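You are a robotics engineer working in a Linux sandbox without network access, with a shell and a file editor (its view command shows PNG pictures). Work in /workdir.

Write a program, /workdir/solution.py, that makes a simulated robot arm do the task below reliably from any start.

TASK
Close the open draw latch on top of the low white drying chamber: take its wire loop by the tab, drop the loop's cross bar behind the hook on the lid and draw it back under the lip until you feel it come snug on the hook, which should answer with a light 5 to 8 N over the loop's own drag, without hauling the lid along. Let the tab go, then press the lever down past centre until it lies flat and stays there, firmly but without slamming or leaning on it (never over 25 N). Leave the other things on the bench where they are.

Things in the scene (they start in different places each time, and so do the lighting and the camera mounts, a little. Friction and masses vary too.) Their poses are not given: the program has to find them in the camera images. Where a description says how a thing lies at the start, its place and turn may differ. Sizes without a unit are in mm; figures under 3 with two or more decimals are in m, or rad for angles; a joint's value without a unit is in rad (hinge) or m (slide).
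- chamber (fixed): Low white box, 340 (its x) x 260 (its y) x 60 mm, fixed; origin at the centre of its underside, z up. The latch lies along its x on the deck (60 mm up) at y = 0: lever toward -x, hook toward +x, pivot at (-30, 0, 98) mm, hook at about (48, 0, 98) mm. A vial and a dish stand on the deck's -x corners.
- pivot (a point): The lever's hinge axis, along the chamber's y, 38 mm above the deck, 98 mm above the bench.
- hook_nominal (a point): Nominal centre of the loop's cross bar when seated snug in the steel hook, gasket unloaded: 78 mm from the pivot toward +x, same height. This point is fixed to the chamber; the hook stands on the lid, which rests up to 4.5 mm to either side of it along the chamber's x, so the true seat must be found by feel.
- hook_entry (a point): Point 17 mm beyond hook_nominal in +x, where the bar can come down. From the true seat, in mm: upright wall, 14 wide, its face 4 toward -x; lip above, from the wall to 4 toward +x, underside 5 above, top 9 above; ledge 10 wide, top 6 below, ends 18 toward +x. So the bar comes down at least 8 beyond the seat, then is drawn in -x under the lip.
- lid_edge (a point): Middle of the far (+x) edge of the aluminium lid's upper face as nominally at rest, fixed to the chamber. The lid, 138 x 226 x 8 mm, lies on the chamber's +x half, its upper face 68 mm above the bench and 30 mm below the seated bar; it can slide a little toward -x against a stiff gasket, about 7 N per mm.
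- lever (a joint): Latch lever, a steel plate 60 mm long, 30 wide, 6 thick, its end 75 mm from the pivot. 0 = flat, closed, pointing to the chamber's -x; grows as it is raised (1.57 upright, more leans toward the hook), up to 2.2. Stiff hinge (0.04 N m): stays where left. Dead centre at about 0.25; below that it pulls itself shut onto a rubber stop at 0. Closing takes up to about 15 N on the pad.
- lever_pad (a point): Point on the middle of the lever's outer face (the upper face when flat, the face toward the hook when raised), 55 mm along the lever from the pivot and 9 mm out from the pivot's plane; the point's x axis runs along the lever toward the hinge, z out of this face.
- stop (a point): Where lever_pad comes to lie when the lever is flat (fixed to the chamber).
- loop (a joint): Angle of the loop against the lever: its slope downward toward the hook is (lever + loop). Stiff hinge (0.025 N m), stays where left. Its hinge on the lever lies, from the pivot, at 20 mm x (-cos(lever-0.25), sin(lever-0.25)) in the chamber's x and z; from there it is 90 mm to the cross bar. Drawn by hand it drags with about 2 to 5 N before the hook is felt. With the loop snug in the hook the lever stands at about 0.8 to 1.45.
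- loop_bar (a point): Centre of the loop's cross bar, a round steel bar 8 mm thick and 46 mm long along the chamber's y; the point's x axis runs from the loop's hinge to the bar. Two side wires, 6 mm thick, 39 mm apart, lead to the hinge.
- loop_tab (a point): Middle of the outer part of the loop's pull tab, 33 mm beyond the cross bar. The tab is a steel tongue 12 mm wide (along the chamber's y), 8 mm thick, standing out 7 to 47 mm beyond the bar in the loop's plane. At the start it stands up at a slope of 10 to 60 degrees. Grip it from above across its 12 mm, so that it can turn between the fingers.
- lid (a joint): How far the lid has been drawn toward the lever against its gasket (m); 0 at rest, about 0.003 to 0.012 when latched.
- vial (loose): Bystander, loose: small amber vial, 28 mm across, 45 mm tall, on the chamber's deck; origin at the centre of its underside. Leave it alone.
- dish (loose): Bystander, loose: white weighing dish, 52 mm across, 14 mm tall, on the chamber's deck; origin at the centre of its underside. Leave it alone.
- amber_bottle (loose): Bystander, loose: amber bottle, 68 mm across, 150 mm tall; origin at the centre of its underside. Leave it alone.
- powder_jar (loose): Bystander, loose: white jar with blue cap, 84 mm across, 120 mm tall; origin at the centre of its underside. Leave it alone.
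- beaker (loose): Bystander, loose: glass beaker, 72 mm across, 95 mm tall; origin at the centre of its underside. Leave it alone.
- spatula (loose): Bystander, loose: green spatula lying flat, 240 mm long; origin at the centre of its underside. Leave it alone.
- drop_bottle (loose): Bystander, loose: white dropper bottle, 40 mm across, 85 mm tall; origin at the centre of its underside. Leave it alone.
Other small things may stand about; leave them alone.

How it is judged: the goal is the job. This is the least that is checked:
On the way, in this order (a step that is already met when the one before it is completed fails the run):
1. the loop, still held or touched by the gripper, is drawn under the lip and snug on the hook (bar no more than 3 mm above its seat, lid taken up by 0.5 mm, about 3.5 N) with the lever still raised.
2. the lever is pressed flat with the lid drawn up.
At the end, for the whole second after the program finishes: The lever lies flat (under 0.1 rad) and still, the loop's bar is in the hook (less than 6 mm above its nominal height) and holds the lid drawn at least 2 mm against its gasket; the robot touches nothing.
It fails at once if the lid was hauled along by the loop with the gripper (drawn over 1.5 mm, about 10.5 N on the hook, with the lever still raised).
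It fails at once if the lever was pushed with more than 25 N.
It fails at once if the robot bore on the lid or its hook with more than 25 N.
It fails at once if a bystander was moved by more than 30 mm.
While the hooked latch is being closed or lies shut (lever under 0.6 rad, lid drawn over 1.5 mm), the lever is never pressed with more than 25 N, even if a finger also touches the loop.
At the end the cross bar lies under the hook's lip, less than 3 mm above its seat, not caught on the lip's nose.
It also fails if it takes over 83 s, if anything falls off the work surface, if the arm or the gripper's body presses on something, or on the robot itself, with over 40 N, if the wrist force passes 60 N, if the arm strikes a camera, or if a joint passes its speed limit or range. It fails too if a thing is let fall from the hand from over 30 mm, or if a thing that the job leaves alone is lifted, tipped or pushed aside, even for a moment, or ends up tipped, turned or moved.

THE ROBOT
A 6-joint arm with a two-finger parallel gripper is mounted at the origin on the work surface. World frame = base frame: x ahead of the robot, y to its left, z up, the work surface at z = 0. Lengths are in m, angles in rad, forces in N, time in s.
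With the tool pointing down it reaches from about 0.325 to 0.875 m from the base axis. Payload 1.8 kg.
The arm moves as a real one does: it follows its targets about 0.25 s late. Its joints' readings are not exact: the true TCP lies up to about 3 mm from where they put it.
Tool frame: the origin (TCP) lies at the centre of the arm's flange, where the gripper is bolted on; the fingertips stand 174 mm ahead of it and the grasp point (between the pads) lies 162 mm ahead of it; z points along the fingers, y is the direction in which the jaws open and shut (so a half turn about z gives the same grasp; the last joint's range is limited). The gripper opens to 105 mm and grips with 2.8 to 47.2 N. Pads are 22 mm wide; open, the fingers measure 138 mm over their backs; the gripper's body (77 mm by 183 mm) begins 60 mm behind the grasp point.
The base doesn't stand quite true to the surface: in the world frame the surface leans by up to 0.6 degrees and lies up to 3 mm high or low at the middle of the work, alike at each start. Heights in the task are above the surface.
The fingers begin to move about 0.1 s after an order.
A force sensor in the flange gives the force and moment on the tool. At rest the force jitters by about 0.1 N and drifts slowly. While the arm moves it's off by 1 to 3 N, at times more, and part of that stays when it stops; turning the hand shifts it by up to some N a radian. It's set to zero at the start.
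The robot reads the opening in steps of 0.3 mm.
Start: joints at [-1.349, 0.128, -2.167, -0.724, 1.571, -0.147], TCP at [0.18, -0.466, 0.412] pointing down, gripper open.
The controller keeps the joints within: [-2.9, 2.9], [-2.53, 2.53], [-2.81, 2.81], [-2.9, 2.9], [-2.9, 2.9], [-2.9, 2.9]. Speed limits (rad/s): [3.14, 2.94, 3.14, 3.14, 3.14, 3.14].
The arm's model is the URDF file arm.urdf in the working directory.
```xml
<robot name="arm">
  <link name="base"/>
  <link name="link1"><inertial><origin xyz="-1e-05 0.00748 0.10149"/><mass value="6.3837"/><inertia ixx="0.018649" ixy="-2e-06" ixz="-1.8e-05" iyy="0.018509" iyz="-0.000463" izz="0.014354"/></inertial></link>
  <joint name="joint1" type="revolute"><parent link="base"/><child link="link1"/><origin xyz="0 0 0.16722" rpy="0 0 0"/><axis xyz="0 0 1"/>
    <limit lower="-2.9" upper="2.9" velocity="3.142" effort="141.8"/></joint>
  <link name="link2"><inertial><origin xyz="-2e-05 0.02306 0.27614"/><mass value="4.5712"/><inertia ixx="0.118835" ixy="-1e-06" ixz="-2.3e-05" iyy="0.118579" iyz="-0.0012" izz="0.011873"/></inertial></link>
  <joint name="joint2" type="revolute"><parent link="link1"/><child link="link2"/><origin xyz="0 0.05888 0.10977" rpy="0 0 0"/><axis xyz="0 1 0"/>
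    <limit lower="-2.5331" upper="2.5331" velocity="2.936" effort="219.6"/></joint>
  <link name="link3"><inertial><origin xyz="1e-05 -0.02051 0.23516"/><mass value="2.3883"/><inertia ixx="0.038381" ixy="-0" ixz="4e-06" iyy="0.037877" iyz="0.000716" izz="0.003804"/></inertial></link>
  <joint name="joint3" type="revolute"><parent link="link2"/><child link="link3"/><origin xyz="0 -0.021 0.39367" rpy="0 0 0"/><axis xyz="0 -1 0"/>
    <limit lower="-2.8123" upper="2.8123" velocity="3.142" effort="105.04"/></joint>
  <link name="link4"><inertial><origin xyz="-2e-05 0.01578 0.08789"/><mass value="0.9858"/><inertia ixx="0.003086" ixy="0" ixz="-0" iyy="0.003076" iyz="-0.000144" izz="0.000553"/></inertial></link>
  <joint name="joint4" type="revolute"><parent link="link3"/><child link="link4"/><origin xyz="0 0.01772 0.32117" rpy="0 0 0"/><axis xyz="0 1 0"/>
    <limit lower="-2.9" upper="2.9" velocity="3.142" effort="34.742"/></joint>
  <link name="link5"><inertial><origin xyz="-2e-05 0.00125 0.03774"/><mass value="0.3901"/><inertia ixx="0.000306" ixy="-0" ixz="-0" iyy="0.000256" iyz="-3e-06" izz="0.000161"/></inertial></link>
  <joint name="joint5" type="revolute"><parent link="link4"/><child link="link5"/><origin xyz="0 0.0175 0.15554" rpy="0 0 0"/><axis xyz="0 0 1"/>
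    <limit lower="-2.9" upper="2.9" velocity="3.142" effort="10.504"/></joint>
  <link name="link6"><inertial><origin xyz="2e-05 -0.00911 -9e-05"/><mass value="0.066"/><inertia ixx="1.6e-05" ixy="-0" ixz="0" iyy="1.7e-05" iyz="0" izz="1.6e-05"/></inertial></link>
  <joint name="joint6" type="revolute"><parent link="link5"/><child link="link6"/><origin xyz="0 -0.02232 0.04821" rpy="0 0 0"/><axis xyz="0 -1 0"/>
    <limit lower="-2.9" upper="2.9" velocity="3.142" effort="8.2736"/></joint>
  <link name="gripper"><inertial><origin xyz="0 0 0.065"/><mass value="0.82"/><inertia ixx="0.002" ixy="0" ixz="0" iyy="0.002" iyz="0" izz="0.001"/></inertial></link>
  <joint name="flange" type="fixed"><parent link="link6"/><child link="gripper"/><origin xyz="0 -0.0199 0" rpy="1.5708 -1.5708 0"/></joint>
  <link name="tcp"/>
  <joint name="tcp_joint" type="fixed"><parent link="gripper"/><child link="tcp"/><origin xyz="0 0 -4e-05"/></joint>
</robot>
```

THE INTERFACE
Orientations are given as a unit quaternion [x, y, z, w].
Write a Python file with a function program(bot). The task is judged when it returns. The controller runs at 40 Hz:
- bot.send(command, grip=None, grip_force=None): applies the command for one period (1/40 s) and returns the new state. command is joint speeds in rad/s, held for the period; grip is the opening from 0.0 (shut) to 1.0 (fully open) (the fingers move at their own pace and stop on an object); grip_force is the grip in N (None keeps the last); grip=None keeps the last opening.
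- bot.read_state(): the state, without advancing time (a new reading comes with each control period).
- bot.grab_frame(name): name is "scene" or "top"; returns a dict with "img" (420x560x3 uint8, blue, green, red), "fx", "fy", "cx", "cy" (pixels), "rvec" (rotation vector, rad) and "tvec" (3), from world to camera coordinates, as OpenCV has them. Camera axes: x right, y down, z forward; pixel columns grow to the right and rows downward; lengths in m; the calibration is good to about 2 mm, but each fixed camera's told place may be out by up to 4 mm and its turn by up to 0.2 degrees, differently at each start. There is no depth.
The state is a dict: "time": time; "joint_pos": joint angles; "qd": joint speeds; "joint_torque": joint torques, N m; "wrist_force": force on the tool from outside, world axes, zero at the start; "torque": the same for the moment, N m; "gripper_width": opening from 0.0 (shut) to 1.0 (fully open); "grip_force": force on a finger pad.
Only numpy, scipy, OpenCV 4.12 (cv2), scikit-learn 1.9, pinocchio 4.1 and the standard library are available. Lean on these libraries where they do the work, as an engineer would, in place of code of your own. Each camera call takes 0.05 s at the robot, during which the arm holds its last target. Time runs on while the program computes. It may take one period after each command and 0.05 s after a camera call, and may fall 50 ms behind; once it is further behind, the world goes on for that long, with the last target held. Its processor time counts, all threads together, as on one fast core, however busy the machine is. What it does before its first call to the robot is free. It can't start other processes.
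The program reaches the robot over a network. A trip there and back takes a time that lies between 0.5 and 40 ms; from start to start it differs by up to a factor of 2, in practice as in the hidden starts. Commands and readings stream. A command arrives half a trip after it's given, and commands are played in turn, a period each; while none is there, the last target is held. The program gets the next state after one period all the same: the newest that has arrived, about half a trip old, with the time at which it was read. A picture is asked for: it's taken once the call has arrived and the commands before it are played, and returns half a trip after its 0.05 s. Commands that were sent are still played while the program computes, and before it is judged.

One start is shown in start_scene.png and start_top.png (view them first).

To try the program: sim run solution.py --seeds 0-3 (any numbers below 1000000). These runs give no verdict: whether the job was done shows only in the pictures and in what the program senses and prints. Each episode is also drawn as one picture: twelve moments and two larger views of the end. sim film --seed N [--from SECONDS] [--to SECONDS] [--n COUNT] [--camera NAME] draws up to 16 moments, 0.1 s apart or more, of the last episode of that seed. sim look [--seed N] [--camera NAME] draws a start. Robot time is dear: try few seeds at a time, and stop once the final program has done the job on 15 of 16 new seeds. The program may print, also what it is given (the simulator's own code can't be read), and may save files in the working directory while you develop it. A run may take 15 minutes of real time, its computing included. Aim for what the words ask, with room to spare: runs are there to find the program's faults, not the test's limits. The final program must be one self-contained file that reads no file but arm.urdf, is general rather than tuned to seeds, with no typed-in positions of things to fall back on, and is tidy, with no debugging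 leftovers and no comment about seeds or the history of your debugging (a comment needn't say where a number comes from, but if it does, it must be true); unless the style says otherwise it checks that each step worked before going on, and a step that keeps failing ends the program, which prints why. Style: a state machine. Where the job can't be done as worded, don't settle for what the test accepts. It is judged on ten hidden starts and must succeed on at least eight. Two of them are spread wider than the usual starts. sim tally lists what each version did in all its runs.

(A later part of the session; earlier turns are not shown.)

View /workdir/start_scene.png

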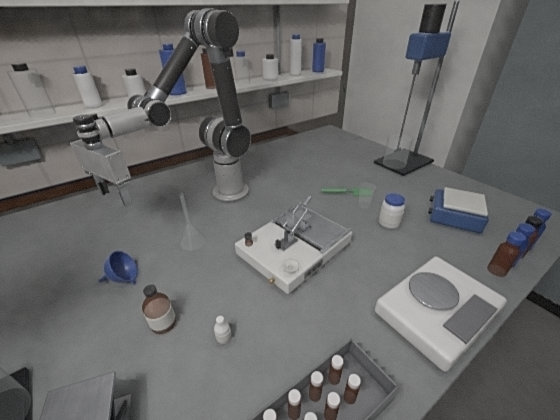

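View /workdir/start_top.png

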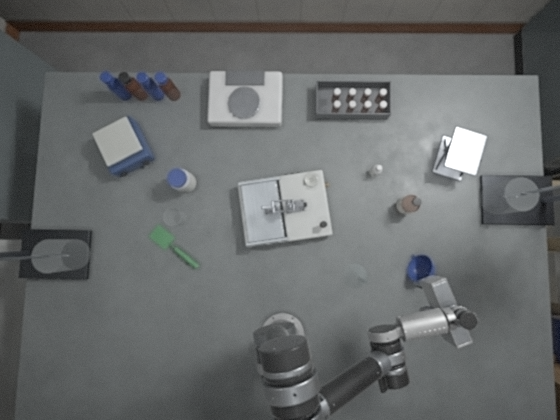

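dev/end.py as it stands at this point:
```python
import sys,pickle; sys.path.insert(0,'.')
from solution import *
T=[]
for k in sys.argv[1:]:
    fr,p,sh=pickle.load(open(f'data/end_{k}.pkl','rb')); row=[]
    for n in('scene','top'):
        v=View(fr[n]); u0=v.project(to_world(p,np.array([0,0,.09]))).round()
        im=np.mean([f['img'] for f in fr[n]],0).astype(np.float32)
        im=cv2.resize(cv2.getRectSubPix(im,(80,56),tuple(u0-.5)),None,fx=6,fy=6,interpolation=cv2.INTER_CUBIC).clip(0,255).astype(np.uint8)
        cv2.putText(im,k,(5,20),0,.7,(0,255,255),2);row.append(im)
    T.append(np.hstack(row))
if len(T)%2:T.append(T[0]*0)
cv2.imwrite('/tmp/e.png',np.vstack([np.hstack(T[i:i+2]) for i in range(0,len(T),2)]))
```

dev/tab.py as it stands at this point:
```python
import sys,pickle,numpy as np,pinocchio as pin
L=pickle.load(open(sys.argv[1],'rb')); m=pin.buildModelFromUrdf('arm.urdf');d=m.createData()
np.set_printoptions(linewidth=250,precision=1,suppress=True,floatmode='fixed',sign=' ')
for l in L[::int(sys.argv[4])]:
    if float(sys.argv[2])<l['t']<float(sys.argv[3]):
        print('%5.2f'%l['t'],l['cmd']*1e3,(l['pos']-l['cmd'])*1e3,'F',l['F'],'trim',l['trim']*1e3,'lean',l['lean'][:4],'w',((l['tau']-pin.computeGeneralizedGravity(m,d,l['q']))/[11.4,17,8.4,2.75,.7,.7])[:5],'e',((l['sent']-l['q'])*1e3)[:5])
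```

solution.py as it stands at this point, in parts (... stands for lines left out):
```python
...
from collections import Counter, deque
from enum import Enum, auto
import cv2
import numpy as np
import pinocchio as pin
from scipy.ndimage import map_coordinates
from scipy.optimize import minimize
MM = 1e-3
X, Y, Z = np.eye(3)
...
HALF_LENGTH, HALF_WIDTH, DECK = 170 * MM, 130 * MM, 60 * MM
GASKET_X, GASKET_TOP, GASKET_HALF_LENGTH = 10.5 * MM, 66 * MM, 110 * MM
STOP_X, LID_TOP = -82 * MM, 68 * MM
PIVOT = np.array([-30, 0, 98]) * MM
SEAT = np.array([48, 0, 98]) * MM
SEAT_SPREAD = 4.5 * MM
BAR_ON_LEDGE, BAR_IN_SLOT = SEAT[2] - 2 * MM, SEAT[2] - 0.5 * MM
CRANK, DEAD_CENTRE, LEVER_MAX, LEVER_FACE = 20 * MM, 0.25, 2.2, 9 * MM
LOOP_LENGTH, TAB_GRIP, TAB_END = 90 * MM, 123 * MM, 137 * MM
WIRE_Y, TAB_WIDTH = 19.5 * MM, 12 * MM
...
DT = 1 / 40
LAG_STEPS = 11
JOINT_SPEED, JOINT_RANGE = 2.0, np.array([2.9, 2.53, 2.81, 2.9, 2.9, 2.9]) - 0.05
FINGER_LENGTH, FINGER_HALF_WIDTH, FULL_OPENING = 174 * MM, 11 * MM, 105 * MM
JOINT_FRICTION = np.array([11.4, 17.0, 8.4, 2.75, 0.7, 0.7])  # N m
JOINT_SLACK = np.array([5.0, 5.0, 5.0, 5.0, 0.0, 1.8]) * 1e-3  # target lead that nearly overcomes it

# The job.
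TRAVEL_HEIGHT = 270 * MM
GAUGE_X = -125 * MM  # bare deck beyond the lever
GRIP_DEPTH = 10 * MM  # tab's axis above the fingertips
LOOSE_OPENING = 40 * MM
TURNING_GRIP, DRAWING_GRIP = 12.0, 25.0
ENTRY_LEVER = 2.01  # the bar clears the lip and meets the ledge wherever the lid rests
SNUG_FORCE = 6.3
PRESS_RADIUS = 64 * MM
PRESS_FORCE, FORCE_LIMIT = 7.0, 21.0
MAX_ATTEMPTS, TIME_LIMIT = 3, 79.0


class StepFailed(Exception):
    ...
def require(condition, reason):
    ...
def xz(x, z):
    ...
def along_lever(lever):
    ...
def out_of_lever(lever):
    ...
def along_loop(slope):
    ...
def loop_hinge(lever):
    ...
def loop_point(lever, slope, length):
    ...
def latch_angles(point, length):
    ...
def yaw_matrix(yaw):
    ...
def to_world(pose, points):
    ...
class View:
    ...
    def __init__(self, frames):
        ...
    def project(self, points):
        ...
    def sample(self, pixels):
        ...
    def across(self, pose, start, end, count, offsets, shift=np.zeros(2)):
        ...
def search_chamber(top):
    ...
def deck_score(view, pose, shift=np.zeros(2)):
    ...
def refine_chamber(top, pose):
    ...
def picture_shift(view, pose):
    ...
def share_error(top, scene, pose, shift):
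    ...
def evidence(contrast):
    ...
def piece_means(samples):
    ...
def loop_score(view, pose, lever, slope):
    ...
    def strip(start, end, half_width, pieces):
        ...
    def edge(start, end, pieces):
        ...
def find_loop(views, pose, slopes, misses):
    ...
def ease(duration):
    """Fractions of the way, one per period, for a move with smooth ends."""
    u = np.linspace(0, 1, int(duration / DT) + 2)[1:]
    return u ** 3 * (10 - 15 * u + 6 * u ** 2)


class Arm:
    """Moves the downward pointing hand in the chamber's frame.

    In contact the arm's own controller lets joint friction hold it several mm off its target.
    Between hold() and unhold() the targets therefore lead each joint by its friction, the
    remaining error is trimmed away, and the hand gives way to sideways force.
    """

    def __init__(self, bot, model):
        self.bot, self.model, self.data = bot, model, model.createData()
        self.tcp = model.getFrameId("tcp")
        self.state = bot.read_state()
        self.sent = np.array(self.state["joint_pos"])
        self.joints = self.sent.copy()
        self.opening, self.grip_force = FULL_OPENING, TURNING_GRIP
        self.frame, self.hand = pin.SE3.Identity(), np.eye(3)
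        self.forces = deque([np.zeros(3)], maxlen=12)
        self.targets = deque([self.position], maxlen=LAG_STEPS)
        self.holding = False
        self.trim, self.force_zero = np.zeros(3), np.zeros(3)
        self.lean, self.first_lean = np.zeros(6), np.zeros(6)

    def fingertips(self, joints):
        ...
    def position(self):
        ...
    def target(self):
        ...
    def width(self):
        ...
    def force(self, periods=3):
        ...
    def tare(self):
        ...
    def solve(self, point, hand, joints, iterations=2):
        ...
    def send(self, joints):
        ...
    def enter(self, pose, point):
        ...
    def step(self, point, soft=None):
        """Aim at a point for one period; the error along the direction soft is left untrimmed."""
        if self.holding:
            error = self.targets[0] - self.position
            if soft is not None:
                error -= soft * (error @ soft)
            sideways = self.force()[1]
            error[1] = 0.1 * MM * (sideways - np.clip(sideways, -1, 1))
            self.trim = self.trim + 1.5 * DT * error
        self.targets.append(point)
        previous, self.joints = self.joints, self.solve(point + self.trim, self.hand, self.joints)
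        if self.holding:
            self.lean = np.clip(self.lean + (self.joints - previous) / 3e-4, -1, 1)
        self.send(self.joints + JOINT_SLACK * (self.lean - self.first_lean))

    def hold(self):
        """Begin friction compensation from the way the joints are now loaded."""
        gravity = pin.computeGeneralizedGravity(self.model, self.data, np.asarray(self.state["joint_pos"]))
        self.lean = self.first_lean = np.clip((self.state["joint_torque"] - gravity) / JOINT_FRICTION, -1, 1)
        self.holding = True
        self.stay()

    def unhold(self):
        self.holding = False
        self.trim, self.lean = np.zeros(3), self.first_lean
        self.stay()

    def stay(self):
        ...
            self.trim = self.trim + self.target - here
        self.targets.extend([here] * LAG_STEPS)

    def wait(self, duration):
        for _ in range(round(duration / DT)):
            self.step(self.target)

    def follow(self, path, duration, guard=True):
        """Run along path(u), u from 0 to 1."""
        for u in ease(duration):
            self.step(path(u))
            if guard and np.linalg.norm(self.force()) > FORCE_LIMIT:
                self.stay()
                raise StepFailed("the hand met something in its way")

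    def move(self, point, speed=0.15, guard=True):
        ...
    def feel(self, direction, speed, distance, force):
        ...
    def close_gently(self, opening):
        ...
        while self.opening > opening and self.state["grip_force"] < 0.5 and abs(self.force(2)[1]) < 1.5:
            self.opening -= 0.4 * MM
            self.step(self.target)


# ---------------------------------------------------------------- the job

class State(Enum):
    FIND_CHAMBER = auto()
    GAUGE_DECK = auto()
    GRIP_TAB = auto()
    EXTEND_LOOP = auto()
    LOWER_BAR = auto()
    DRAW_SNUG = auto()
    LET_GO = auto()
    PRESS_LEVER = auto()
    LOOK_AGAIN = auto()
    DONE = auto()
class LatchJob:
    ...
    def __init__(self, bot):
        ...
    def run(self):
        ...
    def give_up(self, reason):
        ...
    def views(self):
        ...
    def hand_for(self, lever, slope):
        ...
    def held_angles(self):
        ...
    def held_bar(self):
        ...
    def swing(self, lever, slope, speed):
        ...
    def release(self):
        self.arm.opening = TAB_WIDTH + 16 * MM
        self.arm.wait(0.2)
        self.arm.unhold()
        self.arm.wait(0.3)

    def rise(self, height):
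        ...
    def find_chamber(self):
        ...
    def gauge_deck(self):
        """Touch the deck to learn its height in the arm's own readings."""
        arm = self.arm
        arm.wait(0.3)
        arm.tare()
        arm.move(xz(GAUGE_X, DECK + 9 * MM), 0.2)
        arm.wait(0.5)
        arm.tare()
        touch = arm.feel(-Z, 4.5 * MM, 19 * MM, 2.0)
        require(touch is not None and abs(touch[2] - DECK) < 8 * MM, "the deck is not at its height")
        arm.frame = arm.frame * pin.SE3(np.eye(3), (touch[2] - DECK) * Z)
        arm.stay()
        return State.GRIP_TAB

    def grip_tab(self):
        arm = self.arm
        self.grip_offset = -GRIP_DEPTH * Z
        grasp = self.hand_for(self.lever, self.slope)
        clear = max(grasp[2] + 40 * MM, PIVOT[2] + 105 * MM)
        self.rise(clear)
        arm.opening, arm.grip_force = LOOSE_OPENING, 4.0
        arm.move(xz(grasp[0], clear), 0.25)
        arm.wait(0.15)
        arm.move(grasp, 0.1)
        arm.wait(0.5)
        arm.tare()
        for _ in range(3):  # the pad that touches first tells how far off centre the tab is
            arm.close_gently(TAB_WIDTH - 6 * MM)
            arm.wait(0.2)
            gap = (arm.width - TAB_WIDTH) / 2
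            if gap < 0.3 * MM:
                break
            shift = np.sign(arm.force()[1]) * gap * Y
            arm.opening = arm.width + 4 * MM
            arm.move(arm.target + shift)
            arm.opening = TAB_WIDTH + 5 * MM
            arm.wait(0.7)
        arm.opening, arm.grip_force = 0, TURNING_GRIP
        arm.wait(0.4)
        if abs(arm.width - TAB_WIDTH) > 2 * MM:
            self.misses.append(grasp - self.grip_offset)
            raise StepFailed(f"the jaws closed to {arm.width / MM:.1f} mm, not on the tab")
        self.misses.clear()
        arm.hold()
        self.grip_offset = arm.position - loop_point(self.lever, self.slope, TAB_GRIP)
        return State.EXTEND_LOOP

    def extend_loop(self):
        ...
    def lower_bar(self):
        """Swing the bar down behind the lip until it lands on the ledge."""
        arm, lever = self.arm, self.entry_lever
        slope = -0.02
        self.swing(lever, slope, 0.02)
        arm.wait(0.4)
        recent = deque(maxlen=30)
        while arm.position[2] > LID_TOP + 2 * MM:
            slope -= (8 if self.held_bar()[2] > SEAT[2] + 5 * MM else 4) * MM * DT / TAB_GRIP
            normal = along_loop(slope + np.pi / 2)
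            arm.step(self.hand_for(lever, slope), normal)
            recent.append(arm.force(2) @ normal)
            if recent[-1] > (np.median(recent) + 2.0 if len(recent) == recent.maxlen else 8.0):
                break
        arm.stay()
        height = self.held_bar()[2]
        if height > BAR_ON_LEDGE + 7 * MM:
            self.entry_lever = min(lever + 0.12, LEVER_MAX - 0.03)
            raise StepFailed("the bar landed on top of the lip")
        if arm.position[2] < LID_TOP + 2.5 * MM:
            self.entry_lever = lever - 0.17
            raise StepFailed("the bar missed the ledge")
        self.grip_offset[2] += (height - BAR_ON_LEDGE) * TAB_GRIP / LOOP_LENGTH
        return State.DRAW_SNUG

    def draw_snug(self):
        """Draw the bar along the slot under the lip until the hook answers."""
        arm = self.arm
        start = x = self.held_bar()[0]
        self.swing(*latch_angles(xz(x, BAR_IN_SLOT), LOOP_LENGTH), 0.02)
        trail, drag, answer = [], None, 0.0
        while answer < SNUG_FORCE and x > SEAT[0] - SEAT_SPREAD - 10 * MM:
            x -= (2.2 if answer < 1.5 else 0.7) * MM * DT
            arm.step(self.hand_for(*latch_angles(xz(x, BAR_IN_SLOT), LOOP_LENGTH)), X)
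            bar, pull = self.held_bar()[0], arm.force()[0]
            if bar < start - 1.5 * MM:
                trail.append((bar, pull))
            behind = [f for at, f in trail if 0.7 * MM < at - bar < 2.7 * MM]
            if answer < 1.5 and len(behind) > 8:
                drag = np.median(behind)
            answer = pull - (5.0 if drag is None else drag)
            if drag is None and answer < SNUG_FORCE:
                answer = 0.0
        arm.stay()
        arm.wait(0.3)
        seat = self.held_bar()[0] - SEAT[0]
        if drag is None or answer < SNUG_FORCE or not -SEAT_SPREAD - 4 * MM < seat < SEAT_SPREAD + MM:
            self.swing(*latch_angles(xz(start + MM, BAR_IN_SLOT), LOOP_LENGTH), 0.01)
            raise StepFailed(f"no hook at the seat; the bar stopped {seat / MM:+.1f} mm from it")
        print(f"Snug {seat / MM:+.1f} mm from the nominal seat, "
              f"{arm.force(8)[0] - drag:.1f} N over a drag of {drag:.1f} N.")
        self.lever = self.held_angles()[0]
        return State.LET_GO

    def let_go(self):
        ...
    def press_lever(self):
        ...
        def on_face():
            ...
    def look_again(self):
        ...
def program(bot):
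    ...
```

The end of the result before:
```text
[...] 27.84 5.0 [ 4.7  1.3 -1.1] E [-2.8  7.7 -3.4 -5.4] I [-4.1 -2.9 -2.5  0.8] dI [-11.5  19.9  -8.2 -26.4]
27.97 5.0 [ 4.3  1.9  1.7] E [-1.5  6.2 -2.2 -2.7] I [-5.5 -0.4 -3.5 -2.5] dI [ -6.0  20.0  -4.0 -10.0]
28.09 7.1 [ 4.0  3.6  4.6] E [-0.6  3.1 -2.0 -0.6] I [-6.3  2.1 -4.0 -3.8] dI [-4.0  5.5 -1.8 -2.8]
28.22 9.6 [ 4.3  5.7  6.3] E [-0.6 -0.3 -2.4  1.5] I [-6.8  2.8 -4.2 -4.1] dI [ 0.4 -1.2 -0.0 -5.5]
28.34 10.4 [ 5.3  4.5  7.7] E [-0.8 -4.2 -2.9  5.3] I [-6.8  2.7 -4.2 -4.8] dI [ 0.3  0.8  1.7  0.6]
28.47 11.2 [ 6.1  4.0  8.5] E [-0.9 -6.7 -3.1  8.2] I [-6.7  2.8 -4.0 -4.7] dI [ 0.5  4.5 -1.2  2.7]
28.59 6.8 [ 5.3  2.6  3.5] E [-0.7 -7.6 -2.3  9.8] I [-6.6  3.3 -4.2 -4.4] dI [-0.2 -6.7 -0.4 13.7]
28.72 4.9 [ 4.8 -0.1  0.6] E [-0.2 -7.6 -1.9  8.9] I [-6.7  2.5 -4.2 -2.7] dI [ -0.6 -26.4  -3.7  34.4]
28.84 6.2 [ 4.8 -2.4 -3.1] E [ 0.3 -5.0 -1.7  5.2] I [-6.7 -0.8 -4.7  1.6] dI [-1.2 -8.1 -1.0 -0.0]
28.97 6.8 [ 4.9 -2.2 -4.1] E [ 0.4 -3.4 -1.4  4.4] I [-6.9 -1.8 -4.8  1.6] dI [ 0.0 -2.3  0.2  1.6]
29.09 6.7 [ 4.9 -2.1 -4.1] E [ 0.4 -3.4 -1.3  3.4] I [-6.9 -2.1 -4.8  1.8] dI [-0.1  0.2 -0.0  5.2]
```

```bash
cd /workdir; python3 - <<'E'
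s=open('solution.py').read()
def rep(a,b):
    global s
    assert s.count(a)==1,a
    s=s.replace(a,b)
rep('''    In contact the arm's own controller lets joint friction hold it several mm off its target.
    Between hold() and unhold() the targets therefore lead each joint by its friction, the
    remaining error is trimmed away, and the hand gives way to sideways force.
''','''    Under a load above about 5 N the arm's own controller stops correcting for joint friction,
    and the hand sticks several mm off its target. Between hold() and unhold() the targets
    therefore lead each joint by its friction and the remaining error is trimmed away. A steady
    side load on the held tab keeps the two corrections from ever acting at once.
''')
rep('''            sideways = self.force()[1]
            error[1] = 0.1 * MM * (sideways - np.clip(sideways, -1, 1))
''','''            error[1] = 0.1 * MM * (self.force()[1] - self.side_load)
''')
rep("self.holding = False\n        self.trim, self.force_zero","self.holding, self.side_load = False, 0.0\n        self.trim, self.force_zero")
rep('''        self.holding = True
        self.stay()
''','''        self.holding, self.side_load = True, np.copysign(SIDE_LOAD, self.force()[1])
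        self.stay()
        for _ in range(round(2.0 / DT)):
            if self.force()[1] / self.side_load > 0.7:
                break
            self.step(self.target)
''')
rep('''        if self.holding:
            self.trim = self.trim + self.target - here
''','''        if self.holding:
            here[1] = self.target[1]
            self.trim = self.trim + self.target - here
''')
rep('''    def follow(self''','''    def settle(self, tolerance):
        """Wait a little while for the hand to reach its target in the latch's plane."""
        for _ in range(round(1.5 / DT)):
            if abs(self.target - self.position)[::2].max() < tolerance:
                break
            self.step(self.target)

    def follow(self''')
rep("if guard and np.linalg.norm(self.force()) > FORCE_LIMIT","if guard and abs(self.force()).max() > FORCE_LIMIT")
rep("TURNING_GRIP, DRAWING_GRIP = 12.0, 25.0","TURNING_GRIP, DRAWING_GRIP, SIDE_LOAD = 12.0, 20.0, 9.0")
rep("SNUG_FORCE = 6.3","SNUG_FORCE = 6.1")
rep('''        arm.hold()
        self.grip_offset = arm.position - loop_point(self.lever, self.slope, TAB_GRIP)
''','''        arm.hold()
        self.grip_offset = arm.target - loop_point(self.lever, self.slope, TAB_GRIP)
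''')
rep('''        self.arm.wait(0.2)
        self.arm.unhold()
        self.arm.wait(0.3)''','''        self.arm.unhold()
        self.arm.wait(0.4)''')
rep('''        self.swing(lever, slope, 0.02)
        arm.wait(0.4)
''','''        self.swing(lever, slope, 0.02)
        arm.settle(1.0 * MM)
''')
rep('''LOOP_LENGTH), 0.02)
        trail, drag, answer = [], None, 0.0''','''LOOP_LENGTH), 0.05)
        arm.settle(0.5 * MM)
        trail, drag, answer = [], None, 0.0''')
a=s.index("            behind = [f for"); b=s.index("        arm.stay()\n        arm.wait(0.3)\n        seat")
s=s[:a]+'''            drag = expected_drag(trail, bar)
            answer = 0.0 if drag is None else pull - drag
            if drag is None and pull > 11.0:
                break
'''+s[b:]
rep("if drag is None or answer < SNUG_FORCE or","if answer < SNUG_FORCE or")
rep("(2.2 if answer < 1.5 else 0.7)","(2.2 if answer < 1.5 else 0.8)")
rep('''class State(Enum)''','''def expected_drag(trail, x):
    """The loop's own drag at x, carried on from the (x, pull) pairs of the few mm before."""
    behind = np.array([(at - x, pull) for at, pull in trail if 1.2 * MM < at - x < 4.2 * MM])
    if len(behind) < 15:
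        return None
    growth = np.clip(-np.polyfit(*behind.T, 1)[0], 0, 0.6 / MM)
    return np.median(behind @ [growth, 1])


class State(Enum)''')
open('solution.py','w').write(s)
E
cat solution.py dev/wrap.py > dev/t.py; sim run dev/t.py --seeds 0-2;  python3 dev/plot.py data/log_536*.pkl 12
```

View /tmp/p.png

```text
seed 0: ran (56.41 s, 0.49 s of it while the program computed)
  peaks (forces smoothed over 0.04 s; joint_speed as a share of its limit): {'wrist_N': 17.42, 'joint_speed': 0.38}
  printed:
      gauge_deck t=7.7 off=[ -0.  -0. -10.] lever=1.85 slope=17.0 dz=0.3
      grip_tab t=16.9 off=[ 0.4  0.  -9.1] lever=1.85 slope=17.0 dz=0.3
      extend_loop t=21.0 off=[-0.6  0.  -9.1] lever=1.85 slope=17.0 dz=0.3
      lower_bar t=26.7 off=[-0.6  0.  -6.1] lever=1.85 slope=17.0 dz=0.3
    Snug +1.5 mm from the nominal seat, 6.4 N over a drag of 5.1 N.
    Lever closed with at most 13.0 N; it lies -0.3 mm from flat.
    The latch is closed.
    log 5366 [0.537 0.043 1.114] [ 0.0002 -0.0002]
seed 1: ran (37.83 s, 0.42 s of it while the program computed)
  peaks (forces smoothed over 0.04 s; joint_speed as a share of its limit): {'wrist_N': 26.52, 'joint_speed': 0.38}
  printed:
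      gauge_deck t=7.5 off=[ -0.  -0. -10.] lever=1.95 slope=22.0 dz=0.2
      grip_tab t=16.7 off=[ 0.1  0.5 -9.8] lever=1.95 slope=22.0 dz=0.2
      extend_loop t=20.8 off=[-0.9  0.5 -9.8] lever=1.95 slope=22.0 dz=0.2
      lower_bar t=24.9 off=[-0.9  0.5 -9.8] lever=1.95 slope=22.0 dz=0.2
    LOWER_BAR failed: the bar landed on top of the lip
      lower_bar t=29.0 off=[-0.9  0.5 -9.8] lever=1.95 slope=22.0 dz=0.2
    LOWER_BAR failed: the bar landed on top of the lip
      lower_bar t=33.1 off=[-0.9  0.5 -9.8] lever=1.95 slope=22.0 dz=0.2
    LOWER_BAR failed: the bar landed on top of the lip
    Giving up, LOWER_BAR keeps failing: the bar landed on top of the lip
    log 4779 [0.478 0.102 1.898] [ 0.0025 -0.0017]
seed 2: ran (56.95 s, 0.68 s of it while the program computed)
  peaks (forces smoothed over 0.04 s; joint_speed as a share of its limit): {'wrist_N': 15.29, 'joint_speed': 0.39}
  printed:
      gauge_deck t=8.3 off=[ -0.  -0. -10.] lever=1.75 slope=25.0 dz=0.9
      grip_tab t=16.0 off=[ 0.2  0.  -9.1] lever=1.75 slope=25.0 dz=0.9
      extend_loop t=20.8 off=[ 0.5  0.  -9.1] lever=1.75 slope=25.0 dz=0.9
      lower_bar t=26.9 off=[ 0.5  0.  -7.7] lever=1.75 slope=25.0 dz=0.9
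    Snug -0.2 mm from the nominal seat, 6.7 N over a drag of 5.5 N.
    Lever closed with at most 10.4 N; it lies -0.3 mm from flat.
    The latch is closed.
    log 5728 [ 0.573 -0.082  1.184] [-0.0009 -0.0007]
seed 0 drawn, picture: /workdir/pics/film_29_0.png
seed 1 drawn, picture: /workdir/pics/film_29_1.png
seed 2 drawn, picture: /workdir/pics/film_29_2.png
3 run
```

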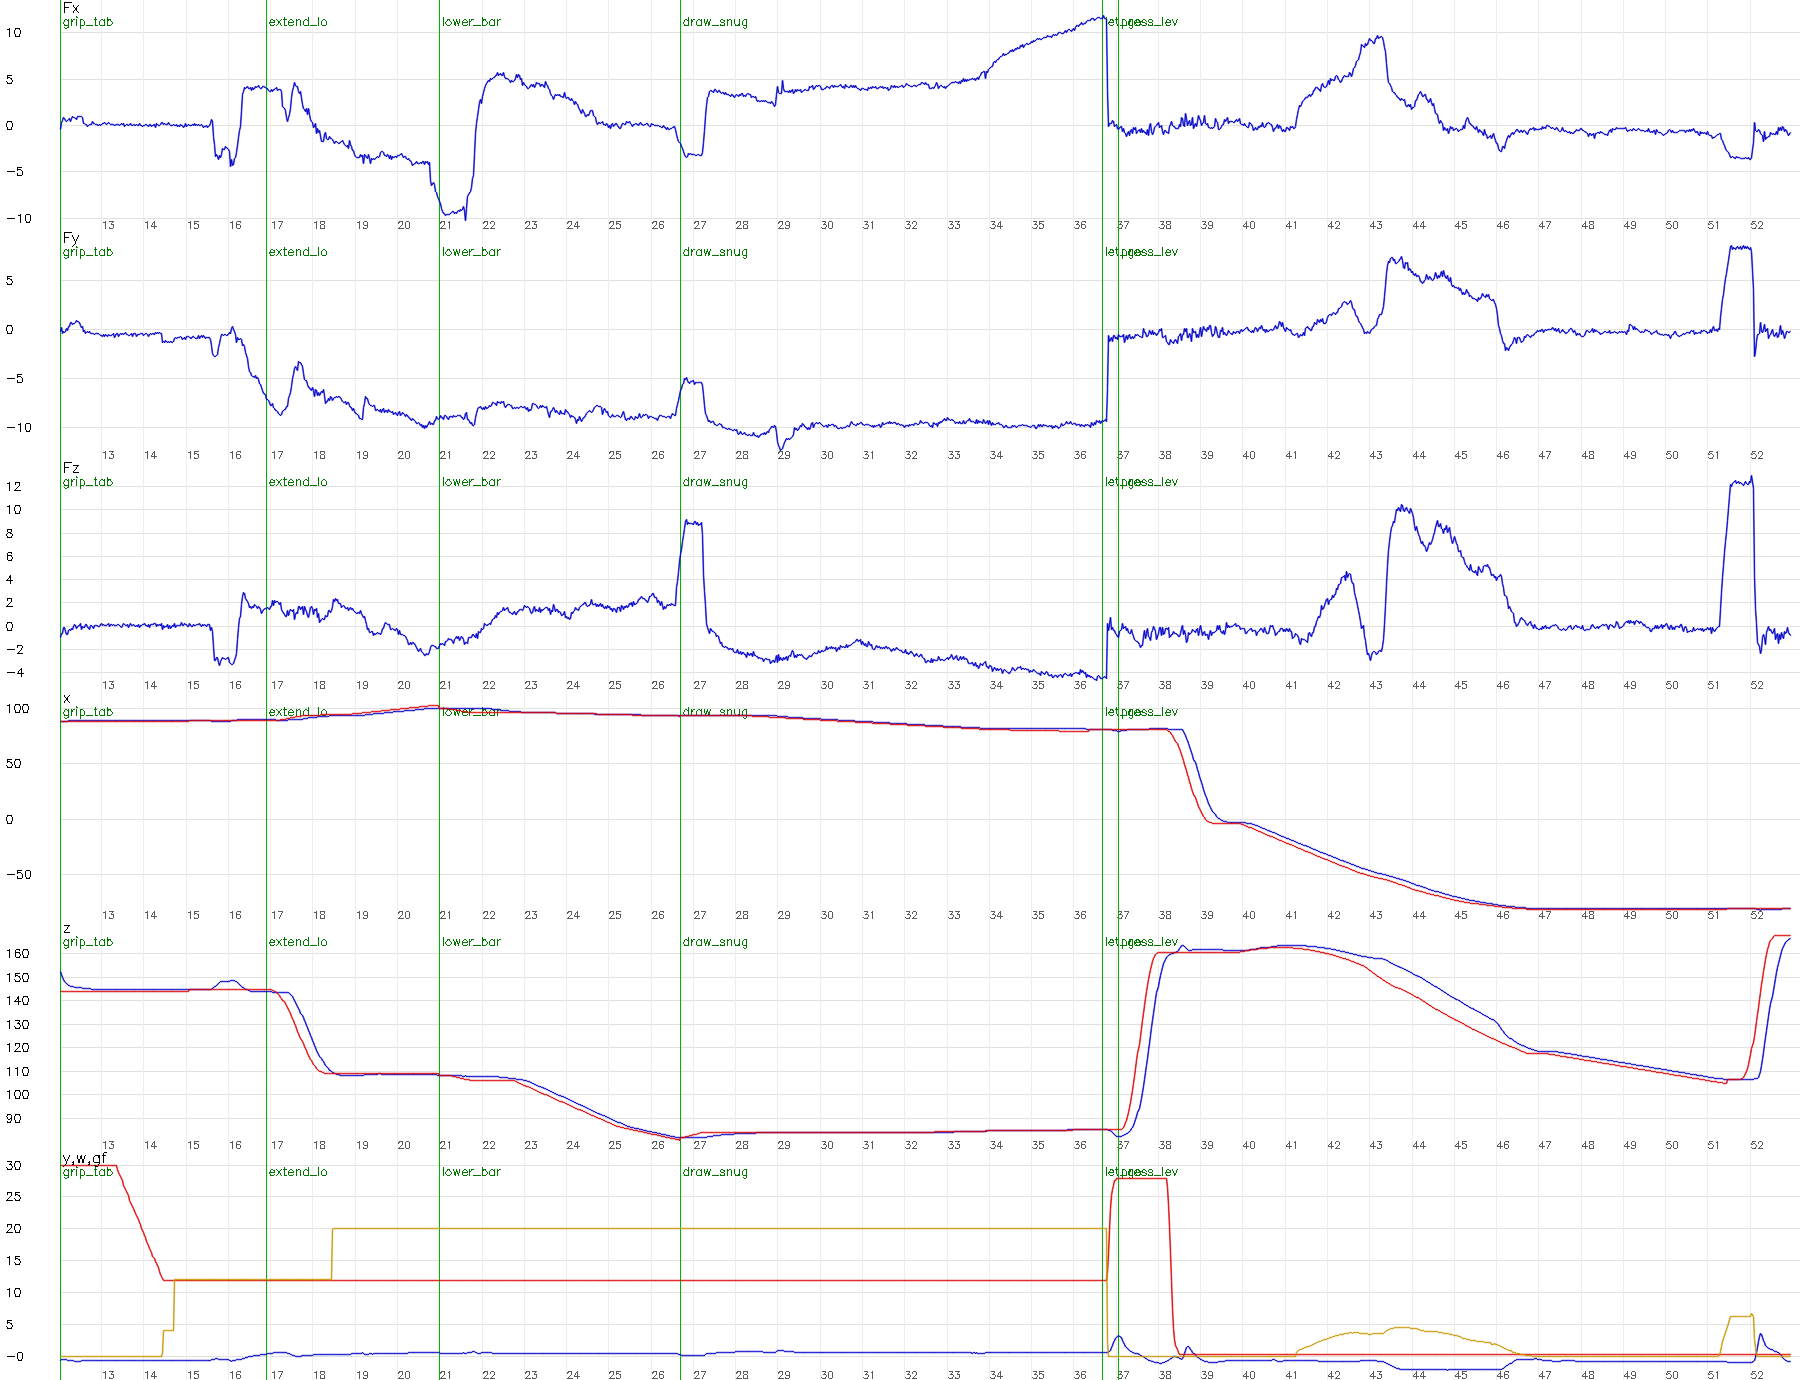

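```bash
cd /workdir; python3 dev/plot.py data/log_4779.pkl 12; python3 dev/end.py 4779 5366 5728; python3 dev/tab.py data/log_4779.pkl 20.5 26 8; sim film --seed 1 --from 14 --to 26 --n 6
```

View /tmp/p.png

View /tmp/e.png

```text
20.67 [ 101.1    0.5  108.2] [-1.6 -0.7  0.2] F [-5.6  8.5  0.3] trim [ 0.1 -0.7  1.3] lean [ 1.0 -0.9  1.0  1.0] w [ 1.2 -1.0  1.5  0.4  0.5] e [ 3.9 -6.0  7.0  6.4  1.3]
20.87 [  99.5    0.5  108.5] [ 0.0 -0.8  0.0] F [-8.5  9.1  0.5] trim [ 2.4 -0.7  0.9] lean [ 1.0  0.1  1.0  0.5] w [ 1.3 -0.6  1.5  0.4  1.2] e [ 4.5 -0.3  6.9  3.6  3.0]
21.07 [  99.2    0.5  108.2] [ 0.3 -0.8  0.3] F [-9.7  9.1  0.6] trim [ 2.4 -0.7  0.9] lean [-1.0  1.0  0.2 -1.0] w [ 1.2  0.2  1.4 -0.1  1.7] e [-6.7  4.9  2.7 -5.2  4.1]
21.27 [  98.1    0.5  107.4] [ 1.4 -0.8  1.2] F [-10.1   8.9   0.5] trim [ 2.4 -0.7  0.9] lean [-1.0  1.0 -1.0 -1.0] w [-0.1  1.0  0.5 -1.2  1.7] e [-8.9  7.8 -4.2 -8.8  4.1]
21.47 [  96.8    0.5  106.2] [ 2.7 -0.9  1.6] F [-9.8  9.7  1.4] trim [ 2.2 -0.7  0.8] lean [-1.0  1.0 -1.0 -1.0] w [-0.8  0.9 -0.3 -1.6  1.7] e [-12.0   9.3  -5.2 -11.7   4.1]
21.67 [  95.9    0.5  105.5] [ 3.3 -1.0  1.1] F [  1.1  10.5   1.4] trim [ 1.8 -0.7  0.8] lean [-1.0  1.0 -1.0 -1.0] w [-1.1  0.9 -0.6 -1.8  1.7] e [-13.5   7.6  -5.9 -11.1   2.9]
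21.87 [  95.8    0.5  105.4] [ 3.3 -0.8  0.2] F [ 4.8  8.9  1.5] trim [ 1.0 -0.6  0.8] lean [-1.0  0.9 -1.0 -1.0] w [-1.2  0.9 -0.5 -1.7  0.4] e [-14.0   4.3  -5.0  -7.9   0.4]
22.07 [  95.8    0.5  105.4] [ 2.7 -0.8  0.0] F [ 5.8  8.6  1.1] trim [ 0.1 -0.6  0.8] lean [-1.0  0.6 -1.0 -1.0] w [-1.3  0.8 -0.5 -1.7  0.2] e [-14.4   2.4  -4.7  -6.6  -0.3]
22.27 [  95.8    0.5  105.4] [ 1.8 -0.8  0.0] F [ 5.4  8.8  1.0] trim [-0.6 -0.6  0.8] lean [-1.0  0.6 -1.0 -1.0] w [-1.2  0.6 -0.5 -1.7  0.2] e [-14.0   2.2  -4.5  -6.4  -0.2]
22.47 [  95.8    0.5  105.4] [ 1.0 -0.8  0.0] F [ 5.5  9.2  1.3] trim [-1.0 -0.7  0.7] lean [-1.0  0.5 -1.0 -1.0] w [-1.2  0.6 -0.5 -1.7  0.1] e [-13.2   2.0  -4.4  -6.3  -0.2]
22.67 [  95.8    0.5  103.8] [ 0.5 -0.8  1.7] F [ 5.4  9.6  1.2] trim [-1.2 -0.6  0.8] lean [-1.0  1.0 -1.0 -1.0] w [-1.2  1.1 -0.5 -1.7  0.2] e [-12.6   9.8  -5.0 -11.8  -0.2]
22.87 [  95.7    0.5  102.2] [ 0.2 -0.8  2.0] F [ 5.0  8.6  1.3] trim [-1.3 -0.6  0.8] lean [-1.0  1.0 -1.0 -1.0] w [-1.2  0.9 -0.5 -1.7  0.2] e [-12.2  11.1  -5.2 -13.6  -0.1]
23.07 [  95.6    0.5  100.6] [ 0.1 -0.7  1.9] F [ 5.7  8.9  1.4] trim [-1.3 -0.6  0.8] lean [-1.0  1.0 -1.0 -1.0] w [-1.2  0.9 -0.5 -1.7  0.2] e [-12.0  11.0  -5.3 -13.9  -0.1]
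23.27 [ 95.5   0.5  99.0] [ 0.0 -0.7  1.9] F [ 4.6  8.6  1.0] trim [-1.3 -0.6  0.8] lean [-1.0  1.0 -1.0 -1.0] w [-1.2  0.9 -0.5 -1.7  0.2] e [-11.9  11.1  -5.2 -14.0  -0.1]
23.47 [ 95.4   0.5  97.4] [-0.0 -0.7  1.9] F [ 3.8  8.7  1.2] trim [-1.3 -0.6  0.8] lean [-1.0  1.0 -1.0 -1.0] w [-1.2  0.9 -0.5 -1.7  0.2] e [-11.7  11.1  -5.2 -14.0  -0.0]
23.67 [ 95.3   0.5  95.8] [-0.1 -0.7  1.8] F [ 3.0  9.0  0.9] trim [-1.2 -0.7  0.7] lean [-1.0  1.0 -1.0 -1.0] w [-1.1  0.9 -0.5 -1.7  0.2] e [-11.5  11.1  -5.2 -14.0   0.1]
23.87 [ 95.1   0.5  94.2] [-0.2 -0.8  1.8] F [ 1.8  9.0  0.9] trim [-1.1 -0.7  0.7] lean [-1.0  1.0 -1.0 -1.0] w [-1.1  0.9 -0.5 -1.7  0.2] e [-11.2  11.1  -5.1 -13.9   0.2]
24.07 [ 94.9   0.5  92.6] [-0.2 -0.8  1.8] F [ 0.9  9.4  0.6] trim [-1.0 -0.7  0.7] lean [-1.0  1.0 -1.0 -1.0] w [-1.0  0.9 -0.5 -1.7  0.2] e [-11.0  11.2  -5.1 -13.9   0.3]
24.27 [ 94.7   0.5  91.0] [-0.2 -0.8  1.8] F [ 0.8  9.6  1.5] trim [-0.9 -0.6  0.7] lean [-1.0  1.0 -1.0 -1.0] w [-1.0  0.9 -0.5 -1.7  0.2] e [-10.8  11.2  -5.1 -13.9   0.3]
24.47 [ 94.5   0.5  89.4] [-0.0 -0.8  1.8] F [ 0.8  9.7  1.0] trim [-0.8 -0.6  0.7] lean [-1.0  1.0 -1.0 -1.0] w [-1.0  0.9 -0.5 -1.7  0.2] e [-10.9  11.1  -5.1 -13.9   0.3]
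24.67 [ 94.2   0.5  87.8] [ 0.1 -0.8  1.8] F [ 0.9  8.9  1.1] trim [-0.7 -0.6  0.7] lean [-1.0  1.0 -1.0 -1.0] w [-1.0  0.9 -0.5 -1.7  0.2] e [-11.0  11.1  -5.1 -13.8   0.3]
24.87 [ 94.0   0.5  86.3] [ 0.2 -0.8  1.8] F [ 0.5  9.4  2.1] trim [-0.7 -0.6  0.7] lean [-1.0  1.0 -1.0 -1.0] w [-1.0  0.9 -0.5 -1.7  0.2] e [-11.2  11.1  -5.0 -13.7   0.3]
25.07 [ 94.2   0.5  88.1] [-0.1 -1.7 -0.4] F [  1.9  17.0  14.6] trim [-0.9 -0.5 -1.2] lean [-0.7 -1.0 -1.0  0.5] w [-1.1  1.0 -0.6 -1.2  0.2] e [-9.5 -2.7 -5.3  1.2  0.2]
25.27 [ 94.5   0.5  89.1] [-0.4 -1.8 -1.4] F [  2.0  16.9  14.6] trim [-0.9 -0.3 -1.1] lean [ 1.0 -1.0 -1.0  1.0] w [-0.4 -0.2 -0.6 -0.4  0.2] e [-0.5 -6.9 -5.6  7.9  0.2]
25.47 [ 95.2   0.5  91.4] [-1.1 -1.6 -3.5] F [  1.9  12.3   7.0] trim [-0.8 -0.1 -1.0] lean [ 1.0 -1.0 -0.2  1.0] w [ 0.6 -0.9 -0.5  0.7  0.2] e [  1.0 -14.7  -1.0  16.5   0.2]
25.67 [ 96.0   0.5  94.6] [-1.8 -0.6 -5.8] F [ 2.5  7.3 -0.5] trim [-0.7 -0.0 -0.6] lean [ 1.0 -1.0  1.0  1.0] w [ 1.1 -1.2  0.5  0.4  0.2] e [  3.0 -21.4   6.7  21.2   0.1]
25.87 [ 96.9   0.5  98.2] [-2.1 -0.3 -6.1] F [-1.3  6.1 -0.6] trim [-0.4 -0.1 -0.0] lean [ 1.0 -1.0  1.0  1.0] w [ 1.1 -1.1  1.4  0.6  0.2] e [  4.0 -24.0   8.7  26.0   0.5]
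picture: /workdir/pics/part_0_1.png
```

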